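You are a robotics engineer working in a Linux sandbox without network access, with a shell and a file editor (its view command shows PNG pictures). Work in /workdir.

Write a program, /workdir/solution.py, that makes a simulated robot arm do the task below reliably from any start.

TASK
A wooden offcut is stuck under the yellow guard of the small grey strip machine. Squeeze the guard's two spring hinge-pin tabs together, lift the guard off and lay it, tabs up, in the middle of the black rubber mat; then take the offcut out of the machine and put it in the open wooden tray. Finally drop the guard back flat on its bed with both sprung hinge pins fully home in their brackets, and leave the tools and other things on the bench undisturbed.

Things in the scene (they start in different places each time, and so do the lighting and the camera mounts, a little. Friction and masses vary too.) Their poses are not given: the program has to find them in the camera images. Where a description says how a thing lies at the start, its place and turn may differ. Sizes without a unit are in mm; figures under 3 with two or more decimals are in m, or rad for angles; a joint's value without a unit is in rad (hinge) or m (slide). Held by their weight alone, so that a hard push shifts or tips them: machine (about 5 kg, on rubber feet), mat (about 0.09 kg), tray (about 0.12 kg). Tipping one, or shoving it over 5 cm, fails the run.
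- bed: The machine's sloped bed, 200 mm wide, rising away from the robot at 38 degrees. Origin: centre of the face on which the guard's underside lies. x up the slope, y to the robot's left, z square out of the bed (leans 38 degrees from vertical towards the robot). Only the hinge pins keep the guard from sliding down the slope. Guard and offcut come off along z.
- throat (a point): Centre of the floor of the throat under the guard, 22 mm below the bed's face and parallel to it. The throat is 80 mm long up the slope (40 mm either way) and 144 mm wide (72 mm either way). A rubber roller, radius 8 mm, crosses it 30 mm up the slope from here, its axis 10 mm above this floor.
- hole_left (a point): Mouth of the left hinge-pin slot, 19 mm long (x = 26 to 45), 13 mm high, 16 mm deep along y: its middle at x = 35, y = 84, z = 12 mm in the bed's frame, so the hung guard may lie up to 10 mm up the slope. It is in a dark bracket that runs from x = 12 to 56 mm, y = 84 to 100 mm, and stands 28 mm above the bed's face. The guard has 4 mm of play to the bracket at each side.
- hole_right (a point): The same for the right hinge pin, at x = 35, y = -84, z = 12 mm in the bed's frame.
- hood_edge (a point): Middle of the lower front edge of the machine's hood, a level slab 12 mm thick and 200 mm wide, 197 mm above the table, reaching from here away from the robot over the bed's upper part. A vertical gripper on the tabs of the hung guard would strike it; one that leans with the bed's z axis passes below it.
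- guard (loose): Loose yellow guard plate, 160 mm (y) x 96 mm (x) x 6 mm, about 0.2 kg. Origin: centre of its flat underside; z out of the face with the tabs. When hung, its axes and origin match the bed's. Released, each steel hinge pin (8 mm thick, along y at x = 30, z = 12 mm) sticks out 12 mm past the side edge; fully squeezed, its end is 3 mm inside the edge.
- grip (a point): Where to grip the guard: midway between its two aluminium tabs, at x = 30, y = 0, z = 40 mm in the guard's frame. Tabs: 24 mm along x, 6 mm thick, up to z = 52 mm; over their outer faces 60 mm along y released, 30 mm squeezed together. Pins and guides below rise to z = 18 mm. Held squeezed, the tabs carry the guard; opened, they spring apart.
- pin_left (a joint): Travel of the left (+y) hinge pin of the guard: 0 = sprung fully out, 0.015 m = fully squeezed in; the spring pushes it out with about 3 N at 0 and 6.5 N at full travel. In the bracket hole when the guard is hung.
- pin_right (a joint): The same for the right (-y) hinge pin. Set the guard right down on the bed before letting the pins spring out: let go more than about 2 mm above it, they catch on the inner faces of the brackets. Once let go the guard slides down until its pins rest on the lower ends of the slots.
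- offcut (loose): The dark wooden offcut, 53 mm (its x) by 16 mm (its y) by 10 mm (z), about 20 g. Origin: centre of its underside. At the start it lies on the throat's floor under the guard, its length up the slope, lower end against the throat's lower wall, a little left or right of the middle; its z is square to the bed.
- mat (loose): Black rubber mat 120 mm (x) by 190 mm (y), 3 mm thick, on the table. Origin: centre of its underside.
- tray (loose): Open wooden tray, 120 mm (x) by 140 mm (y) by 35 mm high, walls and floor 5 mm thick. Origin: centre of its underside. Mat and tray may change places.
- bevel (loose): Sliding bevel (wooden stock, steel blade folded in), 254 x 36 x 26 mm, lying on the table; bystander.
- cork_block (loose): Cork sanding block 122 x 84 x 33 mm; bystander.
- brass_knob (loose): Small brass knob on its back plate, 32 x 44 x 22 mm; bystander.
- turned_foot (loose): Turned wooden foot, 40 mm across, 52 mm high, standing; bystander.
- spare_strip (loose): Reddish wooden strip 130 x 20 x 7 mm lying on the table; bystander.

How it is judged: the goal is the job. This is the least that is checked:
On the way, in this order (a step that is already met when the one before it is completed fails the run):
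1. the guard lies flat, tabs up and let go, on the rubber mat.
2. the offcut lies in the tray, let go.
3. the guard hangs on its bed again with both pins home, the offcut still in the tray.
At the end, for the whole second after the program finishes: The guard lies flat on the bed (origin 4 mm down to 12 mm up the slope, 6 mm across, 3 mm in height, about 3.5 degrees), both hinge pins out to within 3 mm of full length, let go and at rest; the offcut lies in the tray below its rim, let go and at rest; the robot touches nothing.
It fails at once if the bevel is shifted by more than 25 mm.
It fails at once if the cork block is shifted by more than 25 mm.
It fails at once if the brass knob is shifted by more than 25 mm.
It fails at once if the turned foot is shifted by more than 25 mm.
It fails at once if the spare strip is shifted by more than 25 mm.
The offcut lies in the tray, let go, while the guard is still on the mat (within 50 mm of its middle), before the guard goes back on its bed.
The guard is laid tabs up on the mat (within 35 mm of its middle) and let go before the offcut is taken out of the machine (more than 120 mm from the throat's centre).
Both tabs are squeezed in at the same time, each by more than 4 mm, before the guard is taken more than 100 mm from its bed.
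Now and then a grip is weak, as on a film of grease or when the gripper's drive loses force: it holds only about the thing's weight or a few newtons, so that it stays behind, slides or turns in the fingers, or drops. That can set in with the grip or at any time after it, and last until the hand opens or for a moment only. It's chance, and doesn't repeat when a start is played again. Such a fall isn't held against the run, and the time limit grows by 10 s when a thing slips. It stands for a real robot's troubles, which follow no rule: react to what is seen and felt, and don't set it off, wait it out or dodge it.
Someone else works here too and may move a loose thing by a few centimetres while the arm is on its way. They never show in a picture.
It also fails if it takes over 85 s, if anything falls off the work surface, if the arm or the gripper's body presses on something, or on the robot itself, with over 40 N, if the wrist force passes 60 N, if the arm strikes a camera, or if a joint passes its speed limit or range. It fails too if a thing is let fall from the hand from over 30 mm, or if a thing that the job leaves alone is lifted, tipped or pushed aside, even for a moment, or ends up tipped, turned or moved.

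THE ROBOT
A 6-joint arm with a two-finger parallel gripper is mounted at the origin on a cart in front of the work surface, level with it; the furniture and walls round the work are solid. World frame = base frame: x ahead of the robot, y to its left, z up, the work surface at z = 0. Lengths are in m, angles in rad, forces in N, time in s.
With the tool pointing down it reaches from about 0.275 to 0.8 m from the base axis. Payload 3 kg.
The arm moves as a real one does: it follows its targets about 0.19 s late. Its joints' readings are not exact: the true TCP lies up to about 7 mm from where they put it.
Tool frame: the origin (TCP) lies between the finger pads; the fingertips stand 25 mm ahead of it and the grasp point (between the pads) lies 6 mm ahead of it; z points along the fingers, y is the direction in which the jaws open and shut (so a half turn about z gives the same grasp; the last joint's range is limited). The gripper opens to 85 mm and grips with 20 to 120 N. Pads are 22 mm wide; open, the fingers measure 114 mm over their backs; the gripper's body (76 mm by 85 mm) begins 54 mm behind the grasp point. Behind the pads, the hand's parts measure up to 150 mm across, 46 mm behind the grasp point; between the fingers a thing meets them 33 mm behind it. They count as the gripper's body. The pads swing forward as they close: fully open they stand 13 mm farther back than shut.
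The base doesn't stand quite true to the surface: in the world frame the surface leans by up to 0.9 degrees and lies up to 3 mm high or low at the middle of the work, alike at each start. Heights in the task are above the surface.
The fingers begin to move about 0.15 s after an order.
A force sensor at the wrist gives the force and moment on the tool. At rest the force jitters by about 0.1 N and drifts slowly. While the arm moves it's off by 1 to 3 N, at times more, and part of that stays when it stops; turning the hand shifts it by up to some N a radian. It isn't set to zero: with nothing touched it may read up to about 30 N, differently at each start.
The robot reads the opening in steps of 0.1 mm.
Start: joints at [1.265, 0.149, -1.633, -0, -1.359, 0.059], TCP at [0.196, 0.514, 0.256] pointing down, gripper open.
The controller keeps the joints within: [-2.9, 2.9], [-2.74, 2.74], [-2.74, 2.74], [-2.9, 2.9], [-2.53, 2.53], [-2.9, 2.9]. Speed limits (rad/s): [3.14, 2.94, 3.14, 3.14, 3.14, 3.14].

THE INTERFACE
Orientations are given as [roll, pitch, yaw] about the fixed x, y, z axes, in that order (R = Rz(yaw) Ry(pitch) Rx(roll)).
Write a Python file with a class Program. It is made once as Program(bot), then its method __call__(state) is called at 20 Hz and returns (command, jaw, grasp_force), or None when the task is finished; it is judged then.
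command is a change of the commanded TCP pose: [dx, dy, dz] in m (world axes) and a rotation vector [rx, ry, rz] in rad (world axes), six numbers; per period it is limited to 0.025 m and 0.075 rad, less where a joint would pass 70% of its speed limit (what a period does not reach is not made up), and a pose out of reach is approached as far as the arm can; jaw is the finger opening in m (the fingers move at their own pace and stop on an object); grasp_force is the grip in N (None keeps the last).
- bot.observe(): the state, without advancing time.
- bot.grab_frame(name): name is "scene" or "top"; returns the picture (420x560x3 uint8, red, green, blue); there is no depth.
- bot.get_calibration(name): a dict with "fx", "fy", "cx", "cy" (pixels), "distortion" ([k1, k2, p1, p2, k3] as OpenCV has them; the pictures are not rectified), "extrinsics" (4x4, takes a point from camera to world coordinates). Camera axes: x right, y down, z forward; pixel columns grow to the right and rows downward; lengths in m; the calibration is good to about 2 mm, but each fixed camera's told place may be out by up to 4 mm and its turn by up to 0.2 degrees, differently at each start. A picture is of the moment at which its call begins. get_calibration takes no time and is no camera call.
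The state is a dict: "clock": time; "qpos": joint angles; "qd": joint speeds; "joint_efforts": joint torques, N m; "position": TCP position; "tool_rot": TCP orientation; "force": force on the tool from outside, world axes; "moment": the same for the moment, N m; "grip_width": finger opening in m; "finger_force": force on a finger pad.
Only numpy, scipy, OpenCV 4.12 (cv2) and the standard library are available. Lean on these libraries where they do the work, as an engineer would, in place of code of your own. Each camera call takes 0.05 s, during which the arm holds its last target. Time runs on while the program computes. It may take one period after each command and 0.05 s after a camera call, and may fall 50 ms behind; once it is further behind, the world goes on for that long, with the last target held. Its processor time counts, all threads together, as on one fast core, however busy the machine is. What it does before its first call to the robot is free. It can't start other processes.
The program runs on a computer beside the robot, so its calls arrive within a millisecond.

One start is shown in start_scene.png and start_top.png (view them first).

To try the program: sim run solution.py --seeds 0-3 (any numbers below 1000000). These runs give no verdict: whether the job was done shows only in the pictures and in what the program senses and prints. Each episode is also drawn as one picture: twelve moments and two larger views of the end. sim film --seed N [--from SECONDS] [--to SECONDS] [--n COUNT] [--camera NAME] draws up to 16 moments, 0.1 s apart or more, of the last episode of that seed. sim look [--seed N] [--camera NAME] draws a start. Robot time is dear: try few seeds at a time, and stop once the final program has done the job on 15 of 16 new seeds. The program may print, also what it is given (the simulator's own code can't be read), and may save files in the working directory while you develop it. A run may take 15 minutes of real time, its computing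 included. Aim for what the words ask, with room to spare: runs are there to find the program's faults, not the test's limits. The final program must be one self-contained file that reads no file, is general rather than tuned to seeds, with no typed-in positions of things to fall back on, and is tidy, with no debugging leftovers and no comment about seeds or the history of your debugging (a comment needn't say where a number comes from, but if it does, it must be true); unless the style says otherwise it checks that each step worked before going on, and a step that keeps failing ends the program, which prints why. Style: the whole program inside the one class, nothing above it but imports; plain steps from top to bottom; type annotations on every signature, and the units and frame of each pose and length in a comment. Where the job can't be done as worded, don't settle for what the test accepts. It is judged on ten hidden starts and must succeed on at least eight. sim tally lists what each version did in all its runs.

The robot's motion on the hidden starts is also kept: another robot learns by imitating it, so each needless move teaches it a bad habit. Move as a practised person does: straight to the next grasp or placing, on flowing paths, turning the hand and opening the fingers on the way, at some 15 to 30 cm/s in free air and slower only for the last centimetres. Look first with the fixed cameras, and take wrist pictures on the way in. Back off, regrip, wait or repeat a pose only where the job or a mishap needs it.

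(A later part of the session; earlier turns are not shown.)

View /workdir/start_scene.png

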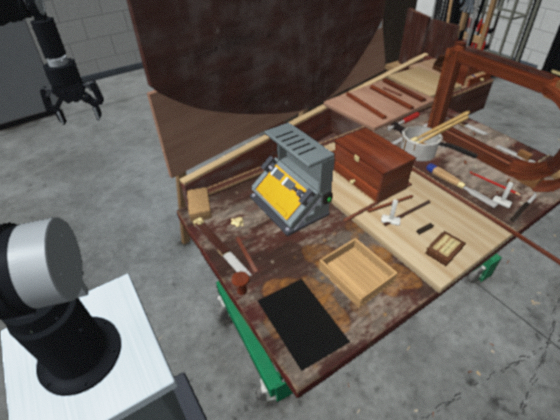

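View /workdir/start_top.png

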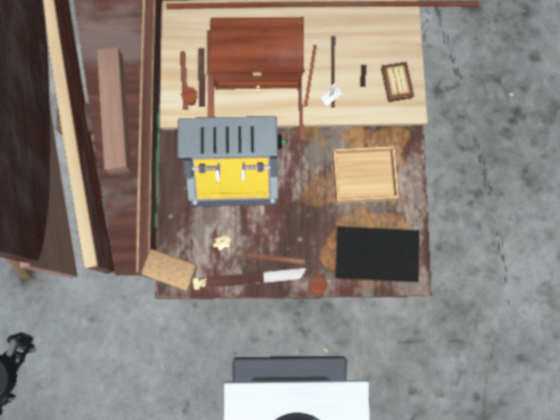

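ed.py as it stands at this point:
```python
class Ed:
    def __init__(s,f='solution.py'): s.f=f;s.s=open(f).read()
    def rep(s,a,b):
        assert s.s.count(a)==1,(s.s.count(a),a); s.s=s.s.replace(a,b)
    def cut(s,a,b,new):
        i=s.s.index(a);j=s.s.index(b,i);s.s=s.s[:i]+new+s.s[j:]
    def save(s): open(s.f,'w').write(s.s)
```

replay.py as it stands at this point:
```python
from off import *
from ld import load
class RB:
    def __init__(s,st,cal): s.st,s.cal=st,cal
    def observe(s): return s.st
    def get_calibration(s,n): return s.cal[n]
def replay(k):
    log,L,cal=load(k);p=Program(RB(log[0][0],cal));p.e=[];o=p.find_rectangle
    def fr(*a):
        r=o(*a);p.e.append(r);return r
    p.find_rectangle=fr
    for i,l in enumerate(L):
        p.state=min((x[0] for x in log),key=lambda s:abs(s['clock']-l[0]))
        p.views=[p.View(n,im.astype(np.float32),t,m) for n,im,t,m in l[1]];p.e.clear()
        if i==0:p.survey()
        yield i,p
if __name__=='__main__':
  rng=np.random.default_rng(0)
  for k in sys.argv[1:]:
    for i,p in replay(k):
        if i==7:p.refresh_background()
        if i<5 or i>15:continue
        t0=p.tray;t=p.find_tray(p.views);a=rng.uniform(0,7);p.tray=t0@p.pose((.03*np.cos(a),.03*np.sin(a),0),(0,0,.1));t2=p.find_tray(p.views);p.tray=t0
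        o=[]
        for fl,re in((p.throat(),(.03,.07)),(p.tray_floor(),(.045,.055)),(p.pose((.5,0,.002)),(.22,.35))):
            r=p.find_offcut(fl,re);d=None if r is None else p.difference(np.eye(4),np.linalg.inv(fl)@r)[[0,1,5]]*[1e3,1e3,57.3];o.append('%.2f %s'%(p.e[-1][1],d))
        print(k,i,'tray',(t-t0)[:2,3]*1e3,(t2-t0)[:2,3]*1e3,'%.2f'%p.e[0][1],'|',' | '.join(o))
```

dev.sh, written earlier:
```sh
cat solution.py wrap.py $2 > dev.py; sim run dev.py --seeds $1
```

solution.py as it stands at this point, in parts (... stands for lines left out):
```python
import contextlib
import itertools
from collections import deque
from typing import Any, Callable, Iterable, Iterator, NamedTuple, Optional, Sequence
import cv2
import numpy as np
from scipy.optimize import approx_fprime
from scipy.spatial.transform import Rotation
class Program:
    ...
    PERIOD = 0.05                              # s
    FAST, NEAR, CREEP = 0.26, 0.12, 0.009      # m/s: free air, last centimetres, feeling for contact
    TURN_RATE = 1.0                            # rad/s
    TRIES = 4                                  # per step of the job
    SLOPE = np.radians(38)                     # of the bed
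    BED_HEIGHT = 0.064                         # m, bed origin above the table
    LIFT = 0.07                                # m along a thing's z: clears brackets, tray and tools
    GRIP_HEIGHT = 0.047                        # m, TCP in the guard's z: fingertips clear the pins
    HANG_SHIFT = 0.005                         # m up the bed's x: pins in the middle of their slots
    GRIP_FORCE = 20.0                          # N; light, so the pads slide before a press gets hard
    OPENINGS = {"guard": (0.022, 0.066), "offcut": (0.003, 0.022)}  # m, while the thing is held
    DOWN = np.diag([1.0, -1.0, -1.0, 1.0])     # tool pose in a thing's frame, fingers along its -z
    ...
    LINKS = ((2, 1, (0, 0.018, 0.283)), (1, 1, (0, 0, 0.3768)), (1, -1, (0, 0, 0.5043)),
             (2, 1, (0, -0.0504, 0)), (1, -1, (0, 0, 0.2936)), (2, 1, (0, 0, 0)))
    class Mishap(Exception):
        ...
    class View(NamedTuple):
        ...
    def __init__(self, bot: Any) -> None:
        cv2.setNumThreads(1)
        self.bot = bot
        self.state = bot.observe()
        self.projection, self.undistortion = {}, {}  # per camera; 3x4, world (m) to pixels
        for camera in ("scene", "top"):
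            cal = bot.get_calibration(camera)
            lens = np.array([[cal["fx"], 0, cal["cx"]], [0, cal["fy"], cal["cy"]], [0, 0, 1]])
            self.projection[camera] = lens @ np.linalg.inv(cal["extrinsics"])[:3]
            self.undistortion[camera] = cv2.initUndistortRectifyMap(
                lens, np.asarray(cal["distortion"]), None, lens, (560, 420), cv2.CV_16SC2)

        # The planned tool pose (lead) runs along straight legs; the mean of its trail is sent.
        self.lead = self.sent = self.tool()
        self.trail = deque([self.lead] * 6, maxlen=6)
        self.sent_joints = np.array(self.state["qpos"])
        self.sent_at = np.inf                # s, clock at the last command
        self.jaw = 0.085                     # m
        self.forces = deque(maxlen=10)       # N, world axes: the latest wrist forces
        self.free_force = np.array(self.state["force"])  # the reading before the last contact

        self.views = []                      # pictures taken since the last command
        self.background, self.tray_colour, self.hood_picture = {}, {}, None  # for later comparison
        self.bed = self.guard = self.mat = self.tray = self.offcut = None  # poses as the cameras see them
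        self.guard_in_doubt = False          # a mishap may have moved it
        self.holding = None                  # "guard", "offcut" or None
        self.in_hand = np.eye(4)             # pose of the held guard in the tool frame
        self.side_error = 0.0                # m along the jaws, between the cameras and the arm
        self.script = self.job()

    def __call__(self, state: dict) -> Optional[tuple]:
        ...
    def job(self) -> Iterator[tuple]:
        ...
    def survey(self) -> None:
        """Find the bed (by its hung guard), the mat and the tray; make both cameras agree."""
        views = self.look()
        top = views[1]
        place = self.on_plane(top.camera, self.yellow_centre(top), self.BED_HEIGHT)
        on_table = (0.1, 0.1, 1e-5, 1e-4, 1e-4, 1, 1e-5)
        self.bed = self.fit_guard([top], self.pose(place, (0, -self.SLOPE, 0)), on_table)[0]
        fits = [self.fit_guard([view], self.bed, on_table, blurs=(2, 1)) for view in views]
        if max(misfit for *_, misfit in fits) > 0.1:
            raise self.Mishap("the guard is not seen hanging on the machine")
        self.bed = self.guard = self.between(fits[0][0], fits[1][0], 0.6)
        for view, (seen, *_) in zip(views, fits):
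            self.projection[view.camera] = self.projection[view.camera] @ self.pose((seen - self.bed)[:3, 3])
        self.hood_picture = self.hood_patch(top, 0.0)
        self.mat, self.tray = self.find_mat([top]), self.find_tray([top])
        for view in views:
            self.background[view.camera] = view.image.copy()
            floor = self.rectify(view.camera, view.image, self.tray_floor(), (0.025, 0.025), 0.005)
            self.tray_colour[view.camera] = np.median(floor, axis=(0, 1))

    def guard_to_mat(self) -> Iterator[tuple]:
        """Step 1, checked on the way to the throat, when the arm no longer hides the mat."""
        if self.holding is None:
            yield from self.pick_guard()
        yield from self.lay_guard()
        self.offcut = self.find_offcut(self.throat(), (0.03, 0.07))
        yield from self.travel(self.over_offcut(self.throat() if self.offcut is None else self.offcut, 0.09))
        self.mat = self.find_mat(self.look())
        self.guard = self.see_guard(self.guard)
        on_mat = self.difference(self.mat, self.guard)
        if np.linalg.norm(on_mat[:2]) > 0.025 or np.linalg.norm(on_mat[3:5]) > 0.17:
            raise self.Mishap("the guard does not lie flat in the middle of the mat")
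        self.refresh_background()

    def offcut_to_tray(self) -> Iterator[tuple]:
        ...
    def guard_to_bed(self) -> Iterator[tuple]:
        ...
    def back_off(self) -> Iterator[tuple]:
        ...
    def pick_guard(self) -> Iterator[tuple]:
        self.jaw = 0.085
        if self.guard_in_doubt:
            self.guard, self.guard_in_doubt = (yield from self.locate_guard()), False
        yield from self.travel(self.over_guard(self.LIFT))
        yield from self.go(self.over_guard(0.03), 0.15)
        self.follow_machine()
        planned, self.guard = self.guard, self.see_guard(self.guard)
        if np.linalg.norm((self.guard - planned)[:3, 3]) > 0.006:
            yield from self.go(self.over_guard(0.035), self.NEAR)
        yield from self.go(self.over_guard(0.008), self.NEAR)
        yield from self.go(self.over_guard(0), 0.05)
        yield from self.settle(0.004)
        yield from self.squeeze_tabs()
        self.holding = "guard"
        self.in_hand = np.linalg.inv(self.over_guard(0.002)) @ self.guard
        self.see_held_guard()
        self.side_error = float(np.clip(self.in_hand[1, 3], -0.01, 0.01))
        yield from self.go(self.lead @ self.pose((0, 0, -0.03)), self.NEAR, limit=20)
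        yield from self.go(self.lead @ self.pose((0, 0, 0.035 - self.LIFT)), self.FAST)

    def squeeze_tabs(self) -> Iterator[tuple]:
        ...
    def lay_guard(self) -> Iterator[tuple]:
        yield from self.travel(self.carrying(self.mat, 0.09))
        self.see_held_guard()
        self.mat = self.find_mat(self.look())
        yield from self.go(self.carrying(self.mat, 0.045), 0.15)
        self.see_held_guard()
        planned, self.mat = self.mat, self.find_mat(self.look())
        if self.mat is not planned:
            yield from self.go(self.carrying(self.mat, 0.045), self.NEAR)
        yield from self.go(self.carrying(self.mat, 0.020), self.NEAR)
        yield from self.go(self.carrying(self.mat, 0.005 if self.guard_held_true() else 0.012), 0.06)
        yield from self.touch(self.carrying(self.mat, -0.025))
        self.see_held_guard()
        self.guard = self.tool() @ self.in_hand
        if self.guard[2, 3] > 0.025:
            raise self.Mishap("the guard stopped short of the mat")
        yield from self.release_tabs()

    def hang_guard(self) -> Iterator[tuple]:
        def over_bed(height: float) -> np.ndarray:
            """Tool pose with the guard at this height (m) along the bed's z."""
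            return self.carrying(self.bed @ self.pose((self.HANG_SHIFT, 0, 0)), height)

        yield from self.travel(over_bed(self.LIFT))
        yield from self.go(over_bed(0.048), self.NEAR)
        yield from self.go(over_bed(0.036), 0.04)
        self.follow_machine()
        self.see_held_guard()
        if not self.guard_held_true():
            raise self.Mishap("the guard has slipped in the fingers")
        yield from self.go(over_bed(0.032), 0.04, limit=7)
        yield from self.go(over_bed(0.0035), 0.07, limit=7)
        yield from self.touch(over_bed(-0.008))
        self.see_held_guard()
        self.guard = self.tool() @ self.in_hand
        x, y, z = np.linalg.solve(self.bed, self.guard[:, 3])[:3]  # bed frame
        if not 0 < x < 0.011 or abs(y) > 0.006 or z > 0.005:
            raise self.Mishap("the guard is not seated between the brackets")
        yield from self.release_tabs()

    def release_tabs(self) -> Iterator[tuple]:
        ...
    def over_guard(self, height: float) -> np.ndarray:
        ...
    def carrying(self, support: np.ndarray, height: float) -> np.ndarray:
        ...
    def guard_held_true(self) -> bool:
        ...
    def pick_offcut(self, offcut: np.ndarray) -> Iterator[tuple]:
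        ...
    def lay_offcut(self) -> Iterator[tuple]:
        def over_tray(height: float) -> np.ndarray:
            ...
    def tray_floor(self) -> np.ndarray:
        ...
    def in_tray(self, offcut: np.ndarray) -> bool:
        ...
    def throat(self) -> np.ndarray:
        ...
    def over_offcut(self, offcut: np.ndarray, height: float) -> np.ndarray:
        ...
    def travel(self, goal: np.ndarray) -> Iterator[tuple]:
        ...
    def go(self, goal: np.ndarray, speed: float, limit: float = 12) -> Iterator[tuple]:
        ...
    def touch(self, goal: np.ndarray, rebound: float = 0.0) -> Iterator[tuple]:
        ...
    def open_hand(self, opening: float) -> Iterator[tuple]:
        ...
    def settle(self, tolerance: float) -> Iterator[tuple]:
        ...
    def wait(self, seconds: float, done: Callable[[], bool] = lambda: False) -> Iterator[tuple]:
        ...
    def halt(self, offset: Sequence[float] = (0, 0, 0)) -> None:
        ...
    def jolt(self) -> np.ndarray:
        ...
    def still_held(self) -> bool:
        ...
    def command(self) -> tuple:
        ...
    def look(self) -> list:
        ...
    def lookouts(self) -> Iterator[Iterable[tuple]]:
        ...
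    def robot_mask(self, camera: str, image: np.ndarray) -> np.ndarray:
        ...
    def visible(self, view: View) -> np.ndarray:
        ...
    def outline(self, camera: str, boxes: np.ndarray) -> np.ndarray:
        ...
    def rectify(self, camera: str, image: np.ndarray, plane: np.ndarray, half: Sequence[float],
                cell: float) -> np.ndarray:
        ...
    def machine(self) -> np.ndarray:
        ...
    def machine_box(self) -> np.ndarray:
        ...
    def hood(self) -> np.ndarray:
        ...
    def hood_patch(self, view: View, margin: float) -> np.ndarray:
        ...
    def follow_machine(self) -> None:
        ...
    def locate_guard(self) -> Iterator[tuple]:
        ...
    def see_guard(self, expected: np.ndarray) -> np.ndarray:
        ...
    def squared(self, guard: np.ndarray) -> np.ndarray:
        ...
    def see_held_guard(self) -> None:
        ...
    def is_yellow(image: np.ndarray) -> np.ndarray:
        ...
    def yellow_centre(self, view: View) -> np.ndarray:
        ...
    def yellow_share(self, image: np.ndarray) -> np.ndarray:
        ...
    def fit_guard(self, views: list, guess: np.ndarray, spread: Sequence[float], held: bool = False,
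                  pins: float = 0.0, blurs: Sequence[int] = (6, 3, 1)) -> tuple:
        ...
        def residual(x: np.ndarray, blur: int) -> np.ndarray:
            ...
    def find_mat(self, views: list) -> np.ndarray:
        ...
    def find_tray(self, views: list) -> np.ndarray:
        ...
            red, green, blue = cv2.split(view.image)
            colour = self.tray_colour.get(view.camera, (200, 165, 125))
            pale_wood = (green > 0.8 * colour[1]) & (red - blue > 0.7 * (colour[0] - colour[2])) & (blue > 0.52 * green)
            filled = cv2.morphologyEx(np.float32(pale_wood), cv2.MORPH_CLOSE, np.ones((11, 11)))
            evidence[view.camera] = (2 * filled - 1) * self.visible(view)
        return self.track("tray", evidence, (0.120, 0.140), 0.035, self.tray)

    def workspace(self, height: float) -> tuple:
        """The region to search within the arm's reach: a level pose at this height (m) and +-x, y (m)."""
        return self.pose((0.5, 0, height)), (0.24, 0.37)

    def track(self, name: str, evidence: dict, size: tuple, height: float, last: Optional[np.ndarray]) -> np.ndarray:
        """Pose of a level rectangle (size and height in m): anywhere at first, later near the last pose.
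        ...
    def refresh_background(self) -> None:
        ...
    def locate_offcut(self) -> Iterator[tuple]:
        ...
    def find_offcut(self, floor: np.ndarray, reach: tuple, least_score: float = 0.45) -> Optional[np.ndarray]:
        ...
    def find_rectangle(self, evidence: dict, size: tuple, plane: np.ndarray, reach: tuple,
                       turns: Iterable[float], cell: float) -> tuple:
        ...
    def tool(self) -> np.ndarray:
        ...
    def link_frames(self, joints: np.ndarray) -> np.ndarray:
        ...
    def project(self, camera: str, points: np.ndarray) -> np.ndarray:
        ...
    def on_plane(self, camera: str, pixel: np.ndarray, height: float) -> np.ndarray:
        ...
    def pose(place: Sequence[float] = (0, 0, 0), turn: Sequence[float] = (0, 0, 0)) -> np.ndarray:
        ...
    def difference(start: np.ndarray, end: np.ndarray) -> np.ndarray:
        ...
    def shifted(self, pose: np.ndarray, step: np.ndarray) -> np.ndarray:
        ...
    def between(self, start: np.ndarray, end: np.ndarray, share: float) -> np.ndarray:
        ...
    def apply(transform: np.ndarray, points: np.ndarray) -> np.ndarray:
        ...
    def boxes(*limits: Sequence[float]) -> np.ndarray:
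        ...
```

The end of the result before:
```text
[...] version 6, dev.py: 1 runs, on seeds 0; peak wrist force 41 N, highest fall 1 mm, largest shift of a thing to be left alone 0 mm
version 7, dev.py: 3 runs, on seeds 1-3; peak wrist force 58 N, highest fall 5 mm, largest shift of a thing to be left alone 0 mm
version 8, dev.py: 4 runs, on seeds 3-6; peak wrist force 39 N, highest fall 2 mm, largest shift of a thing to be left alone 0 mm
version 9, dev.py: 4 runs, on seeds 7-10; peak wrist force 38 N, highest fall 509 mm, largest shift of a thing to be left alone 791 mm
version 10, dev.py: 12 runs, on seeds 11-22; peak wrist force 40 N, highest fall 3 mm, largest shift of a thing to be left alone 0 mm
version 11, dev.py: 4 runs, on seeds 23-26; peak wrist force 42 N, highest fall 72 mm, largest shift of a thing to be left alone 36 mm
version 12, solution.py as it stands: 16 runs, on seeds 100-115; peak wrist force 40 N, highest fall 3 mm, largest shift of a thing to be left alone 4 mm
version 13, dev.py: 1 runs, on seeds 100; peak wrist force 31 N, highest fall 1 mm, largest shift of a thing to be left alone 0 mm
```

```bash
cd /workdir && python3 - <<'E'
from ed import Ed
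e=Ed()
e.rep("""        yield from self.go(self.lead @ self.pose((0, 0, -0.03)), self.NEAR, limit=20)
        yield from self.go(self.lead @ self.pose((0, 0, 0.035 - self.LIFT)), self.FAST)
""","""        yield from self.go(self.over_guard(0.012), 0.08, limit=20)  # centres it between the brackets
        yield from self.go(self.over_guard(0.035), self.NEAR, limit=20)
        yield from self.go(self.over_guard(self.LIFT), self.FAST)
""")
e.save()
E
sh dev.sh 110 quiet.py; cat off.py; ls data | head -50; sim look --help
```

```text
seed 110: ran (24.75 s)
  peaks (forces smoothed over 0.04 s; joint_speed as a share of its limit): {'wrist_N': 32.62, 'joint_speed': 0.52}
  printed:
    log 32
     6.65 touch True [448.3 -73.4  55.1] short of goal 27.4
    11.30 touch True [584.6 187.   56.4] short of goal 6.8
    15.50 touch False [ 578.2 -218.8   34.9] short of goal 0.9
    21.60 touch True [582.8 174.7 126.9] short of goal 9.8
    Done: the offcut is in the tray and the guard hangs with both pins home.
    23.35 end
seed 110 drawn, picture: /workdir/pics/film_62_110.png
1 run
import pickle,glob,time,numpy as np,cv2,importlib,sys
from scipy.spatial.transform import Rotation as Ro
np.set_printoptions(precision=1,suppress=True,linewidth=170)
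from solution import Program
def fmt(T): return 'None' if T is None else str(np.r_[T[:3,3]*1000,Ro.from_matrix(T[:3,:3]).as_euler('xyz',degrees=True)])
class Bot:
    def __init__(s,d): s.d=d
    def observe(s): return s.d['state']
    def get_calibration(s,n): return s.d[n+'_cal']
    def grab_frame(s,n): return s.d[n][0]
if __name__=='__main__':
  for f in sorted(glob.glob('data/*.pkl')):
    p=Program(Bot(pickle.load(open(f,'rb'))));t=time.process_time();p.survey();t=time.process_time()-t
    v=p.look();t2=time.process_time();g=p.fit_guard(v,p.bed,(.03,.03,.03,.1,.1,.1,.01));t2=time.process_time()-t2
    print(fmt(p.bed),fmt(p.mat),fmt(p.tray),round(t,3));print('    ',fmt(np.linalg.inv(p.bed)@g[0]),g[1]*1000,round(g[2],3),round(t2,3),fmt(p.find_mat(v[:1],p.mat)),fmt(p.find_tray(v[:1],p.tray)))
000.pkl
001.pkl
002.pkl
003.pkl
004.pkl
005.pkl
006.pkl
007.pkl
008.pkl
009.pkl
010.pkl
011.pkl
usage: sim look [-h] [--seed SEED] [--camera CAMERA]

options:
  -h, --help       show this help message and exit
  --seed SEED
  --camera CAMERA
```

```bash
cd /workdir && cat > t5.py <<'E'
from replay import *
rows=[]
for i,p in replay(32):
    if i in (0,3,4,6):
        print(i,fmt(p.mat))
        rows.append(np.vstack([p.rectify(v.camera,v.image,p.mat,(0.13,0.16),0.0008) for v in p.views]))
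cv2.imwrite('z.png',np.hstack(rows)[...,::-1].clip(0,255).astype(np.uint8))
E
python3 t5.py
```

View /workdir/z.png

```text
0 [413. -78.   3.   0.   0.   5.]
3 [413. -78.   3.   0.   0.   5.]
4 [413. -78.   3.   0.   0.   5.]
6 [413. -78.   3.   0.   0.   5.]
```

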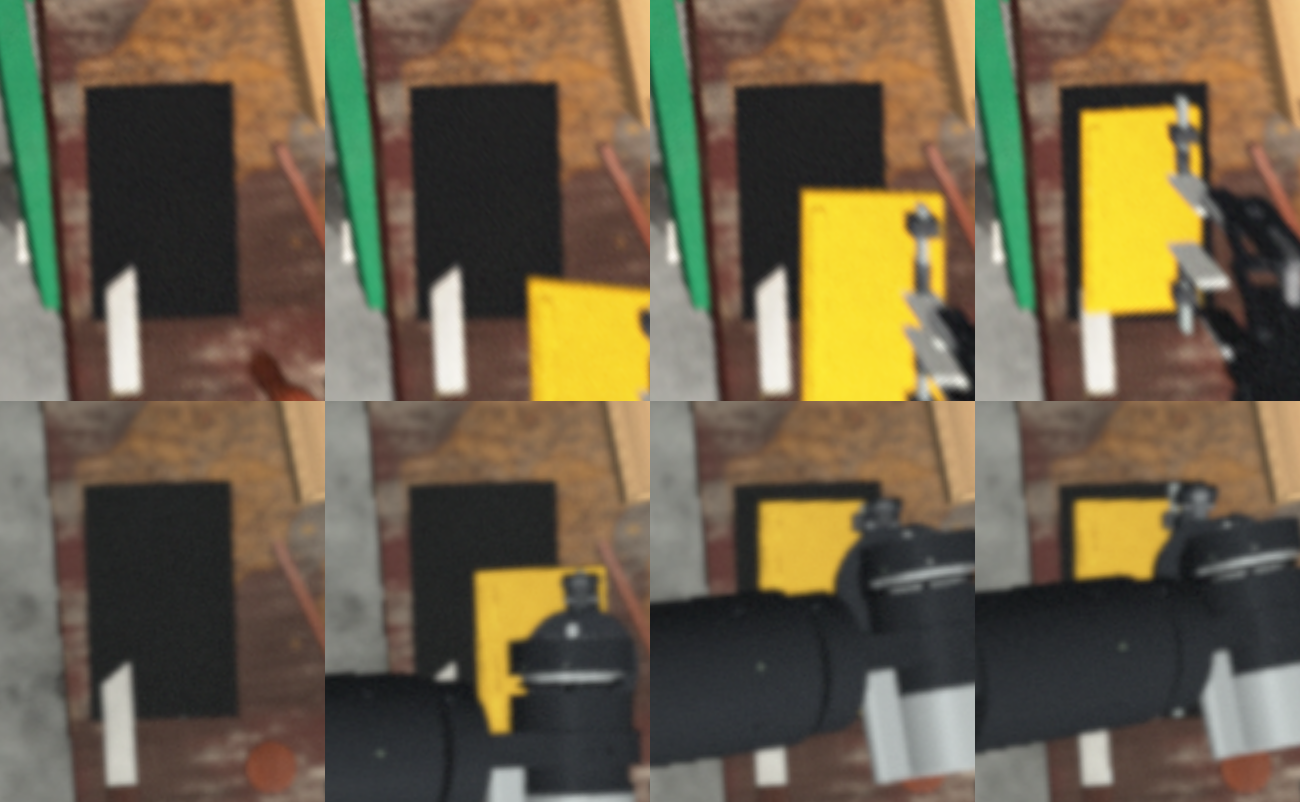

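```bash
cd /workdir && cat > t5.py <<'E'
from replay import *
for i,p in replay(32):
    break
cv2.imwrite('z.png',cv2.resize(np.hstack([v.image for v in p.views])[...,::-1].clip(0,255).astype(np.uint8),None,fx=1.6,fy=1.6,interpolation=cv2.INTER_CUBIC))
E
python3 t5.py
```

View /workdir/z.png

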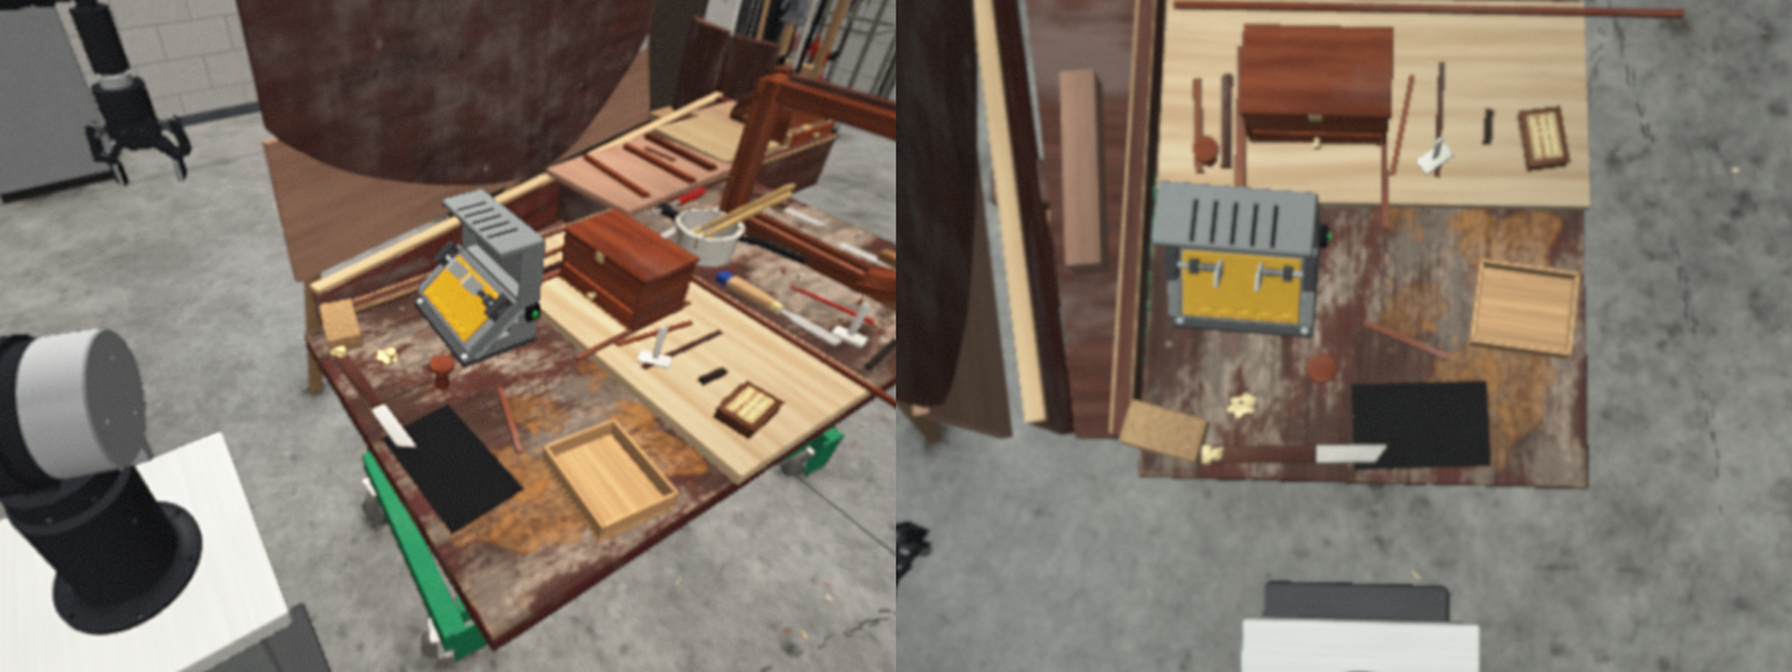

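```bash
cd /workdir && cat > t5.py <<'E'
from replay import *
tiles=[]
def one(p,name):
    im=p.background['top'];pl=p.mat@p.pose((0,0,.009))
    r=p.rectify('top',im,pl,(0.12,0.16),0.002)
    w=p.rectify('top',im,p.pose((.5,0,.012)),(0.17,0.3),0.002)
    b=r[...,2];m=(b>0.87*r[...,0])&(b>1.35*p.tray_colour['top'][2])
    print(name,p.tray_colour['top'],'maxblue bench',np.sort(w[...,2].ravel())[-150],'in',np.percentile(r[20:-20,20:-20,2],99.5),m[30:-30,30:-30].sum())
    o=r.copy();o[m]=(0,0,255);tiles.append(np.vstack([r,o]))
for k in list(range(4,33)):
    try:
        for i,p in replay(k): break
        one(p,k)
    except Exception as e: print(k,e)
while len(tiles)%10: tiles.append(tiles[0]*0)
cv2.imwrite('z.png',np.vstack([np.hstack(tiles[i:i+10]) for i in range(0,len(tiles),10)])[...,::-1].clip(0,255).astype(np.uint8))
E
python3 t5.py
```

View /workdir/z.png

```text
4 [240.8 213.1 154.8] maxblue bench 219.5625 in 134.83008 0
5 [228.1 200.9 137.1] maxblue bench 214.92969 in 127.3457 0
6 [244.6 219.3 162.6] maxblue bench 231.0 in 136.7793 0
7 [207.9 172.  128.7] maxblue bench 206.25 in 151.72656 0
8 [207.2 170.8 128.7] maxblue bench 191.48926 in 139.77148 0
9 [244.6 219.3 162.6] maxblue bench 231.0 in 136.7793 0
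10 [209.9 181.9 138.6] maxblue bench 211.33691 in 126.65625 0
11 [232.3 201.9 157.1] maxblue bench 222.0 in 161.5 0
12 [218.  176.  131.7] maxblue bench 208.51465 in 155.33789 0
13 [240.2 211.7 150.1] maxblue bench 232.0 in 143.17188 0
14 [217.6 177.3 127.9] maxblue bench 202.6914 in 146.71289 0
15 [237.6 203.3 147.9] maxblue bench 213.5625 in 150.06055 0
16 [221.  184.9 133.5] maxblue bench 208.08594 in 123.3125 0
17 [188.6 154.9 115. ] maxblue bench 201.1875 in 134.21094 0
18 [234.  205.4 147.2] maxblue bench 232.54199 in 153.48242 0
19 [198.9 169.3 128.6] maxblue bench 208.0 in 141.07812 0
20 [217.9 185.  134.2] maxblue bench 224.10547 in 173.00977 0
21 [195.1 166.5 127.2] maxblue bench 195.71094 in 129.125 0
22 [213.  179.8 125.9] maxblue bench 219.46875 in 136.34766 0
23 [202.1 166.4 125.7] maxblue bench 215.25 in 145.66113 0
24 [190.8 157.  112.8] maxblue bench 201.33203 in 115.77344 0
25 [197.5 160.  119.5] maxblue bench 193.99219 in 126.0625 0
26 [220.  190.6 144.9] maxblue bench 205.0 in 122.81641 0
27 [223.9 193.6 138.6] maxblue bench 219.5625 in 127.19238 0
28 [213.1 173.1 133.4] maxblue bench 188.2793 in 109.00781 0
29 [227.4 191.8 137.7] maxblue bench 217.38281 in 158.1211 0
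30 [236.4 203.8 140. ] maxblue bench 222.33203 in 126.03125 0
31 [204.  175.6 130.6] maxblue bench 215.46094 in 133.84961 0
32 [206.2 166.4 119.8] maxblue bench 188.8125 in 191.61328 185
```

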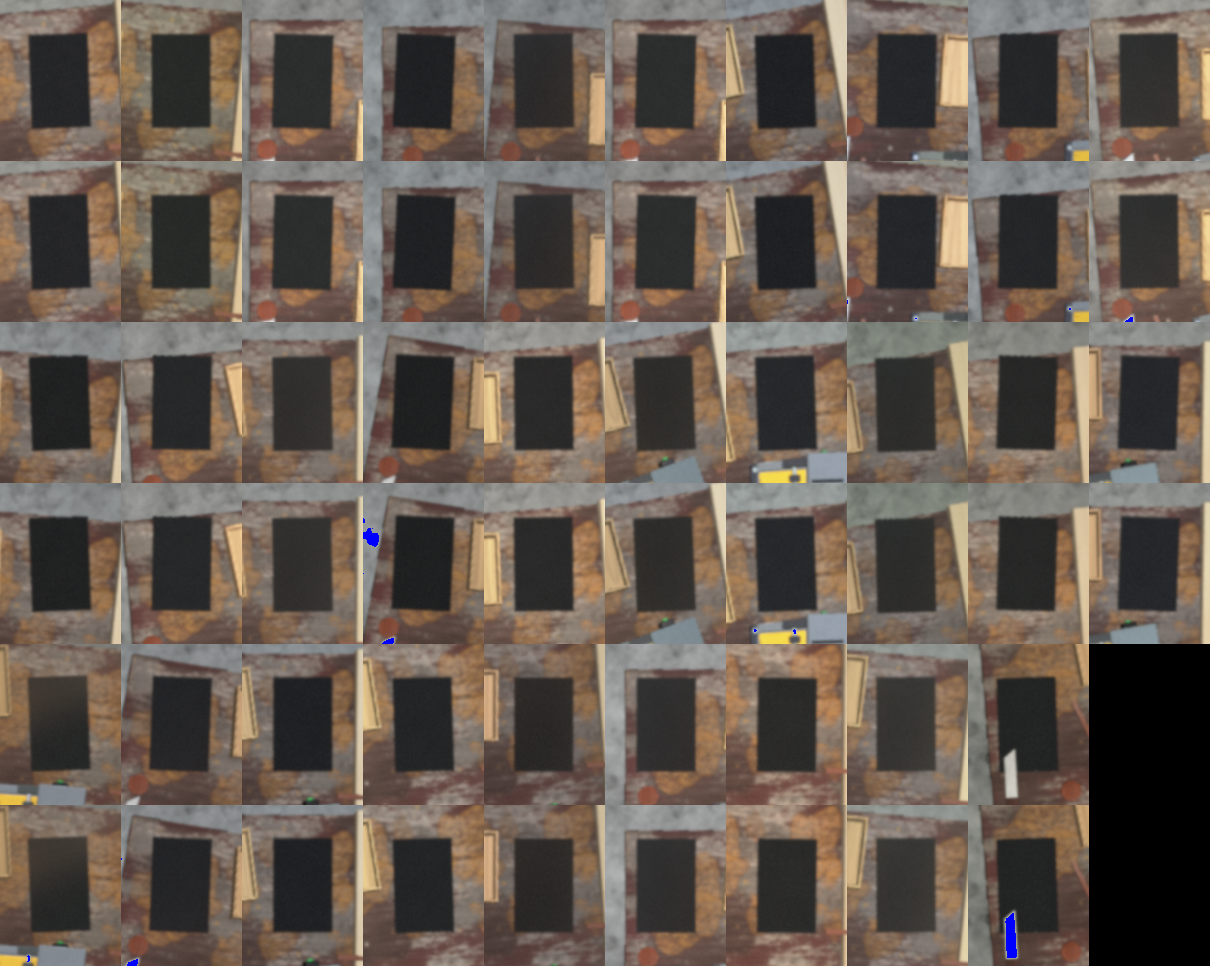

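```bash
cd /workdir && python3 - <<'E'
from ed import Ed
e=Ed()
e.rep("""        self.guard_in_doubt = False          # a mishap may have moved it
""","""        self.steel = np.zeros((0, 3))        # m, world: points on bare steel near the mat
        self.guard_in_doubt = False          # a mishap may have moved it
""")
e.rep("""            self.tray_colour[view.camera] = np.median(floor, axis=(0, 1))
""","""            self.tray_colour[view.camera] = np.median(floor, axis=(0, 1))
        self.steel = self.find_steel(top)
""")
e.rep("np.linalg.norm(on_mat[:2]) > 0.025","np.linalg.norm(on_mat[:2]) > 0.03")
e.cut("""        yield from self.travel(self.carrying(self.mat, 0.09))""","""        self.see_held_guard()
        self.guard = self.tool() @ self.in_hand
        if self.guard[2, 3] > 0.025""","""        yield from self.travel(self.carrying(self.place_on_mat(), 0.09))
        self.see_held_guard()
        self.mat = self.find_mat(self.look())
        place = self.place_on_mat()
        yield from self.go(self.carrying(place, 0.045), 0.15)
        self.see_held_guard()
        planned, self.mat = self.mat, self.find_mat(self.look())
        if self.mat is not planned:
            place = self.place_on_mat()
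            yield from self.go(self.carrying(place, 0.045), self.NEAR)
        yield from self.go(self.carrying(place, 0.020), self.NEAR)
        yield from self.go(self.carrying(place, 0.005 if self.guard_held_true() else 0.012), 0.06)
        yield from self.touch(self.carrying(place, -0.025))
""")
e.rep("""    def hang_guard(self)""","""    def place_on_mat(self) -> np.ndarray:
        \"\"\"Pose for the guard on the mat: the middle or, if the bevel's blade reaches over it, just clear of that.\"\"\"
        steps = np.linspace(-1, 1, 9)
        moves = sorted(itertools.product(steps, repeat=3), key=lambda move: sum(share ** 2 for share in move))
        for x, y, turn in moves:
            place = self.mat @ self.pose((0.02 * x, 0.02 * y, 0), (0, 0, 0.36 * turn))
            steel = self.apply(np.linalg.inv(place), self.steel)[:, :2]  # m, guard frame
            if np.hypot(x, y) < 1.2 and not (np.abs(steel) < (0.055, 0.096)).all(axis=1).any():
                return place
        return self.mat

    def hang_guard(self)""")
e.rep("""    def workspace(self""","""    def find_steel(self, view: View) -> np.ndarray:
        \"\"\"Points (m, world) on bright, colourless things round the mat, at the height of the bevel's blade.\"\"\"
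        plane = self.mat @ self.pose((0, 0, 0.009))
        red, _, blue = cv2.split(self.rectify(view.camera, view.image, plane, (0.15, 0.18), 0.002))
        steel = np.uint8((blue > 0.87 * red) & (blue > 1.3 * self.tray_colour[view.camera][2]))
        rows, columns = np.nonzero(cv2.morphologyEx(steel, cv2.MORPH_OPEN, np.ones((3, 3))))
        return self.apply(plane, np.c_[0.002 * columns - 0.15, 0.002 * rows - 0.18, np.zeros(len(rows))])

    def workspace(self""")
e.save()
E
cat > t5.py <<'E'
from replay import *
for k in list(range(4,33)):
    for i,p in replay(k): break
    t=time.process_time();pl=p.place_on_mat();t=time.process_time()-t
    print(k,len(p.steel),fmt(np.linalg.inv(p.mat)@pl),round(t,4))
E
python3 t5.py; awk 'length>120' solution.py
```

```text
4 0 [-0.  0.  0.  0.  0.  0.] 0.0024
5 0 [-0.  0.  0.  0.  0.  0.] 0.0023
6 94 [0. 0. 0. 0. 0. 0.] 0.0022
7 52 [0. 0. 0. 0. 0. 0.] 0.0024
8 27 [0. 0. 0. 0. 0. 0.] 0.0013
9 94 [0. 0. 0. 0. 0. 0.] 0.0015
10 0 [0. 0. 0. 0. 0. 0.] 0.0014
11 277 [0. 0. 0. 0. 0. 0.] 0.0014
12 0 [0. 0. 0. 0. 0. 0.] 0.0018
13 135 [0. 0. 0. 0. 0. 0.] 0.0014
14 0 [0. 0. 0. 0. 0. 0.] 0.0013
15 0 [0. 0. 0. 0. 0. 0.] 0.0016
16 0 [0. 0. 0. 0. 0. 0.] 0.0013
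17 941 [ 0.  0.  0.  0.  0. -0.] 0.0017
18 0 [ 0. -0.  0.  0.  0.  0.] 0.0015
19 0 [0. 0. 0. 0. 0. 0.] 0.0013
20 18 [0. 0. 0. 0. 0. 0.] 0.0015
21 0 [0. 0. 0. 0. 0. 0.] 0.0015
22 0 [0. 0. 0. 0. 0. 0.] 0.0013
23 0 [0. 0. 0. 0. 0. 0.] 0.0013
24 52 [ 0. -0.  0.  0.  0.  0.] 0.0015
25 302 [ 0.  0.  0.  0.  0. -0.] 0.0014
26 0 [0. 0. 0. 0. 0. 0.] 0.0013
27 0 [0. 0. 0. 0. 0. 0.] 0.0014
28 0 [-0.  0.  0.  0.  0.  0.] 0.0013
29 38 [0. 0. 0. 0. 0. 0.] 0.0013
30 0 [0. 0. 0. 0. 0. 0.] 0.0014
31 0 [0. 0. 0. 0. 0. 0.] 0.0014
32 422 [ 10.   -5.    0.    0.    0.  -15.5] 0.0243
```

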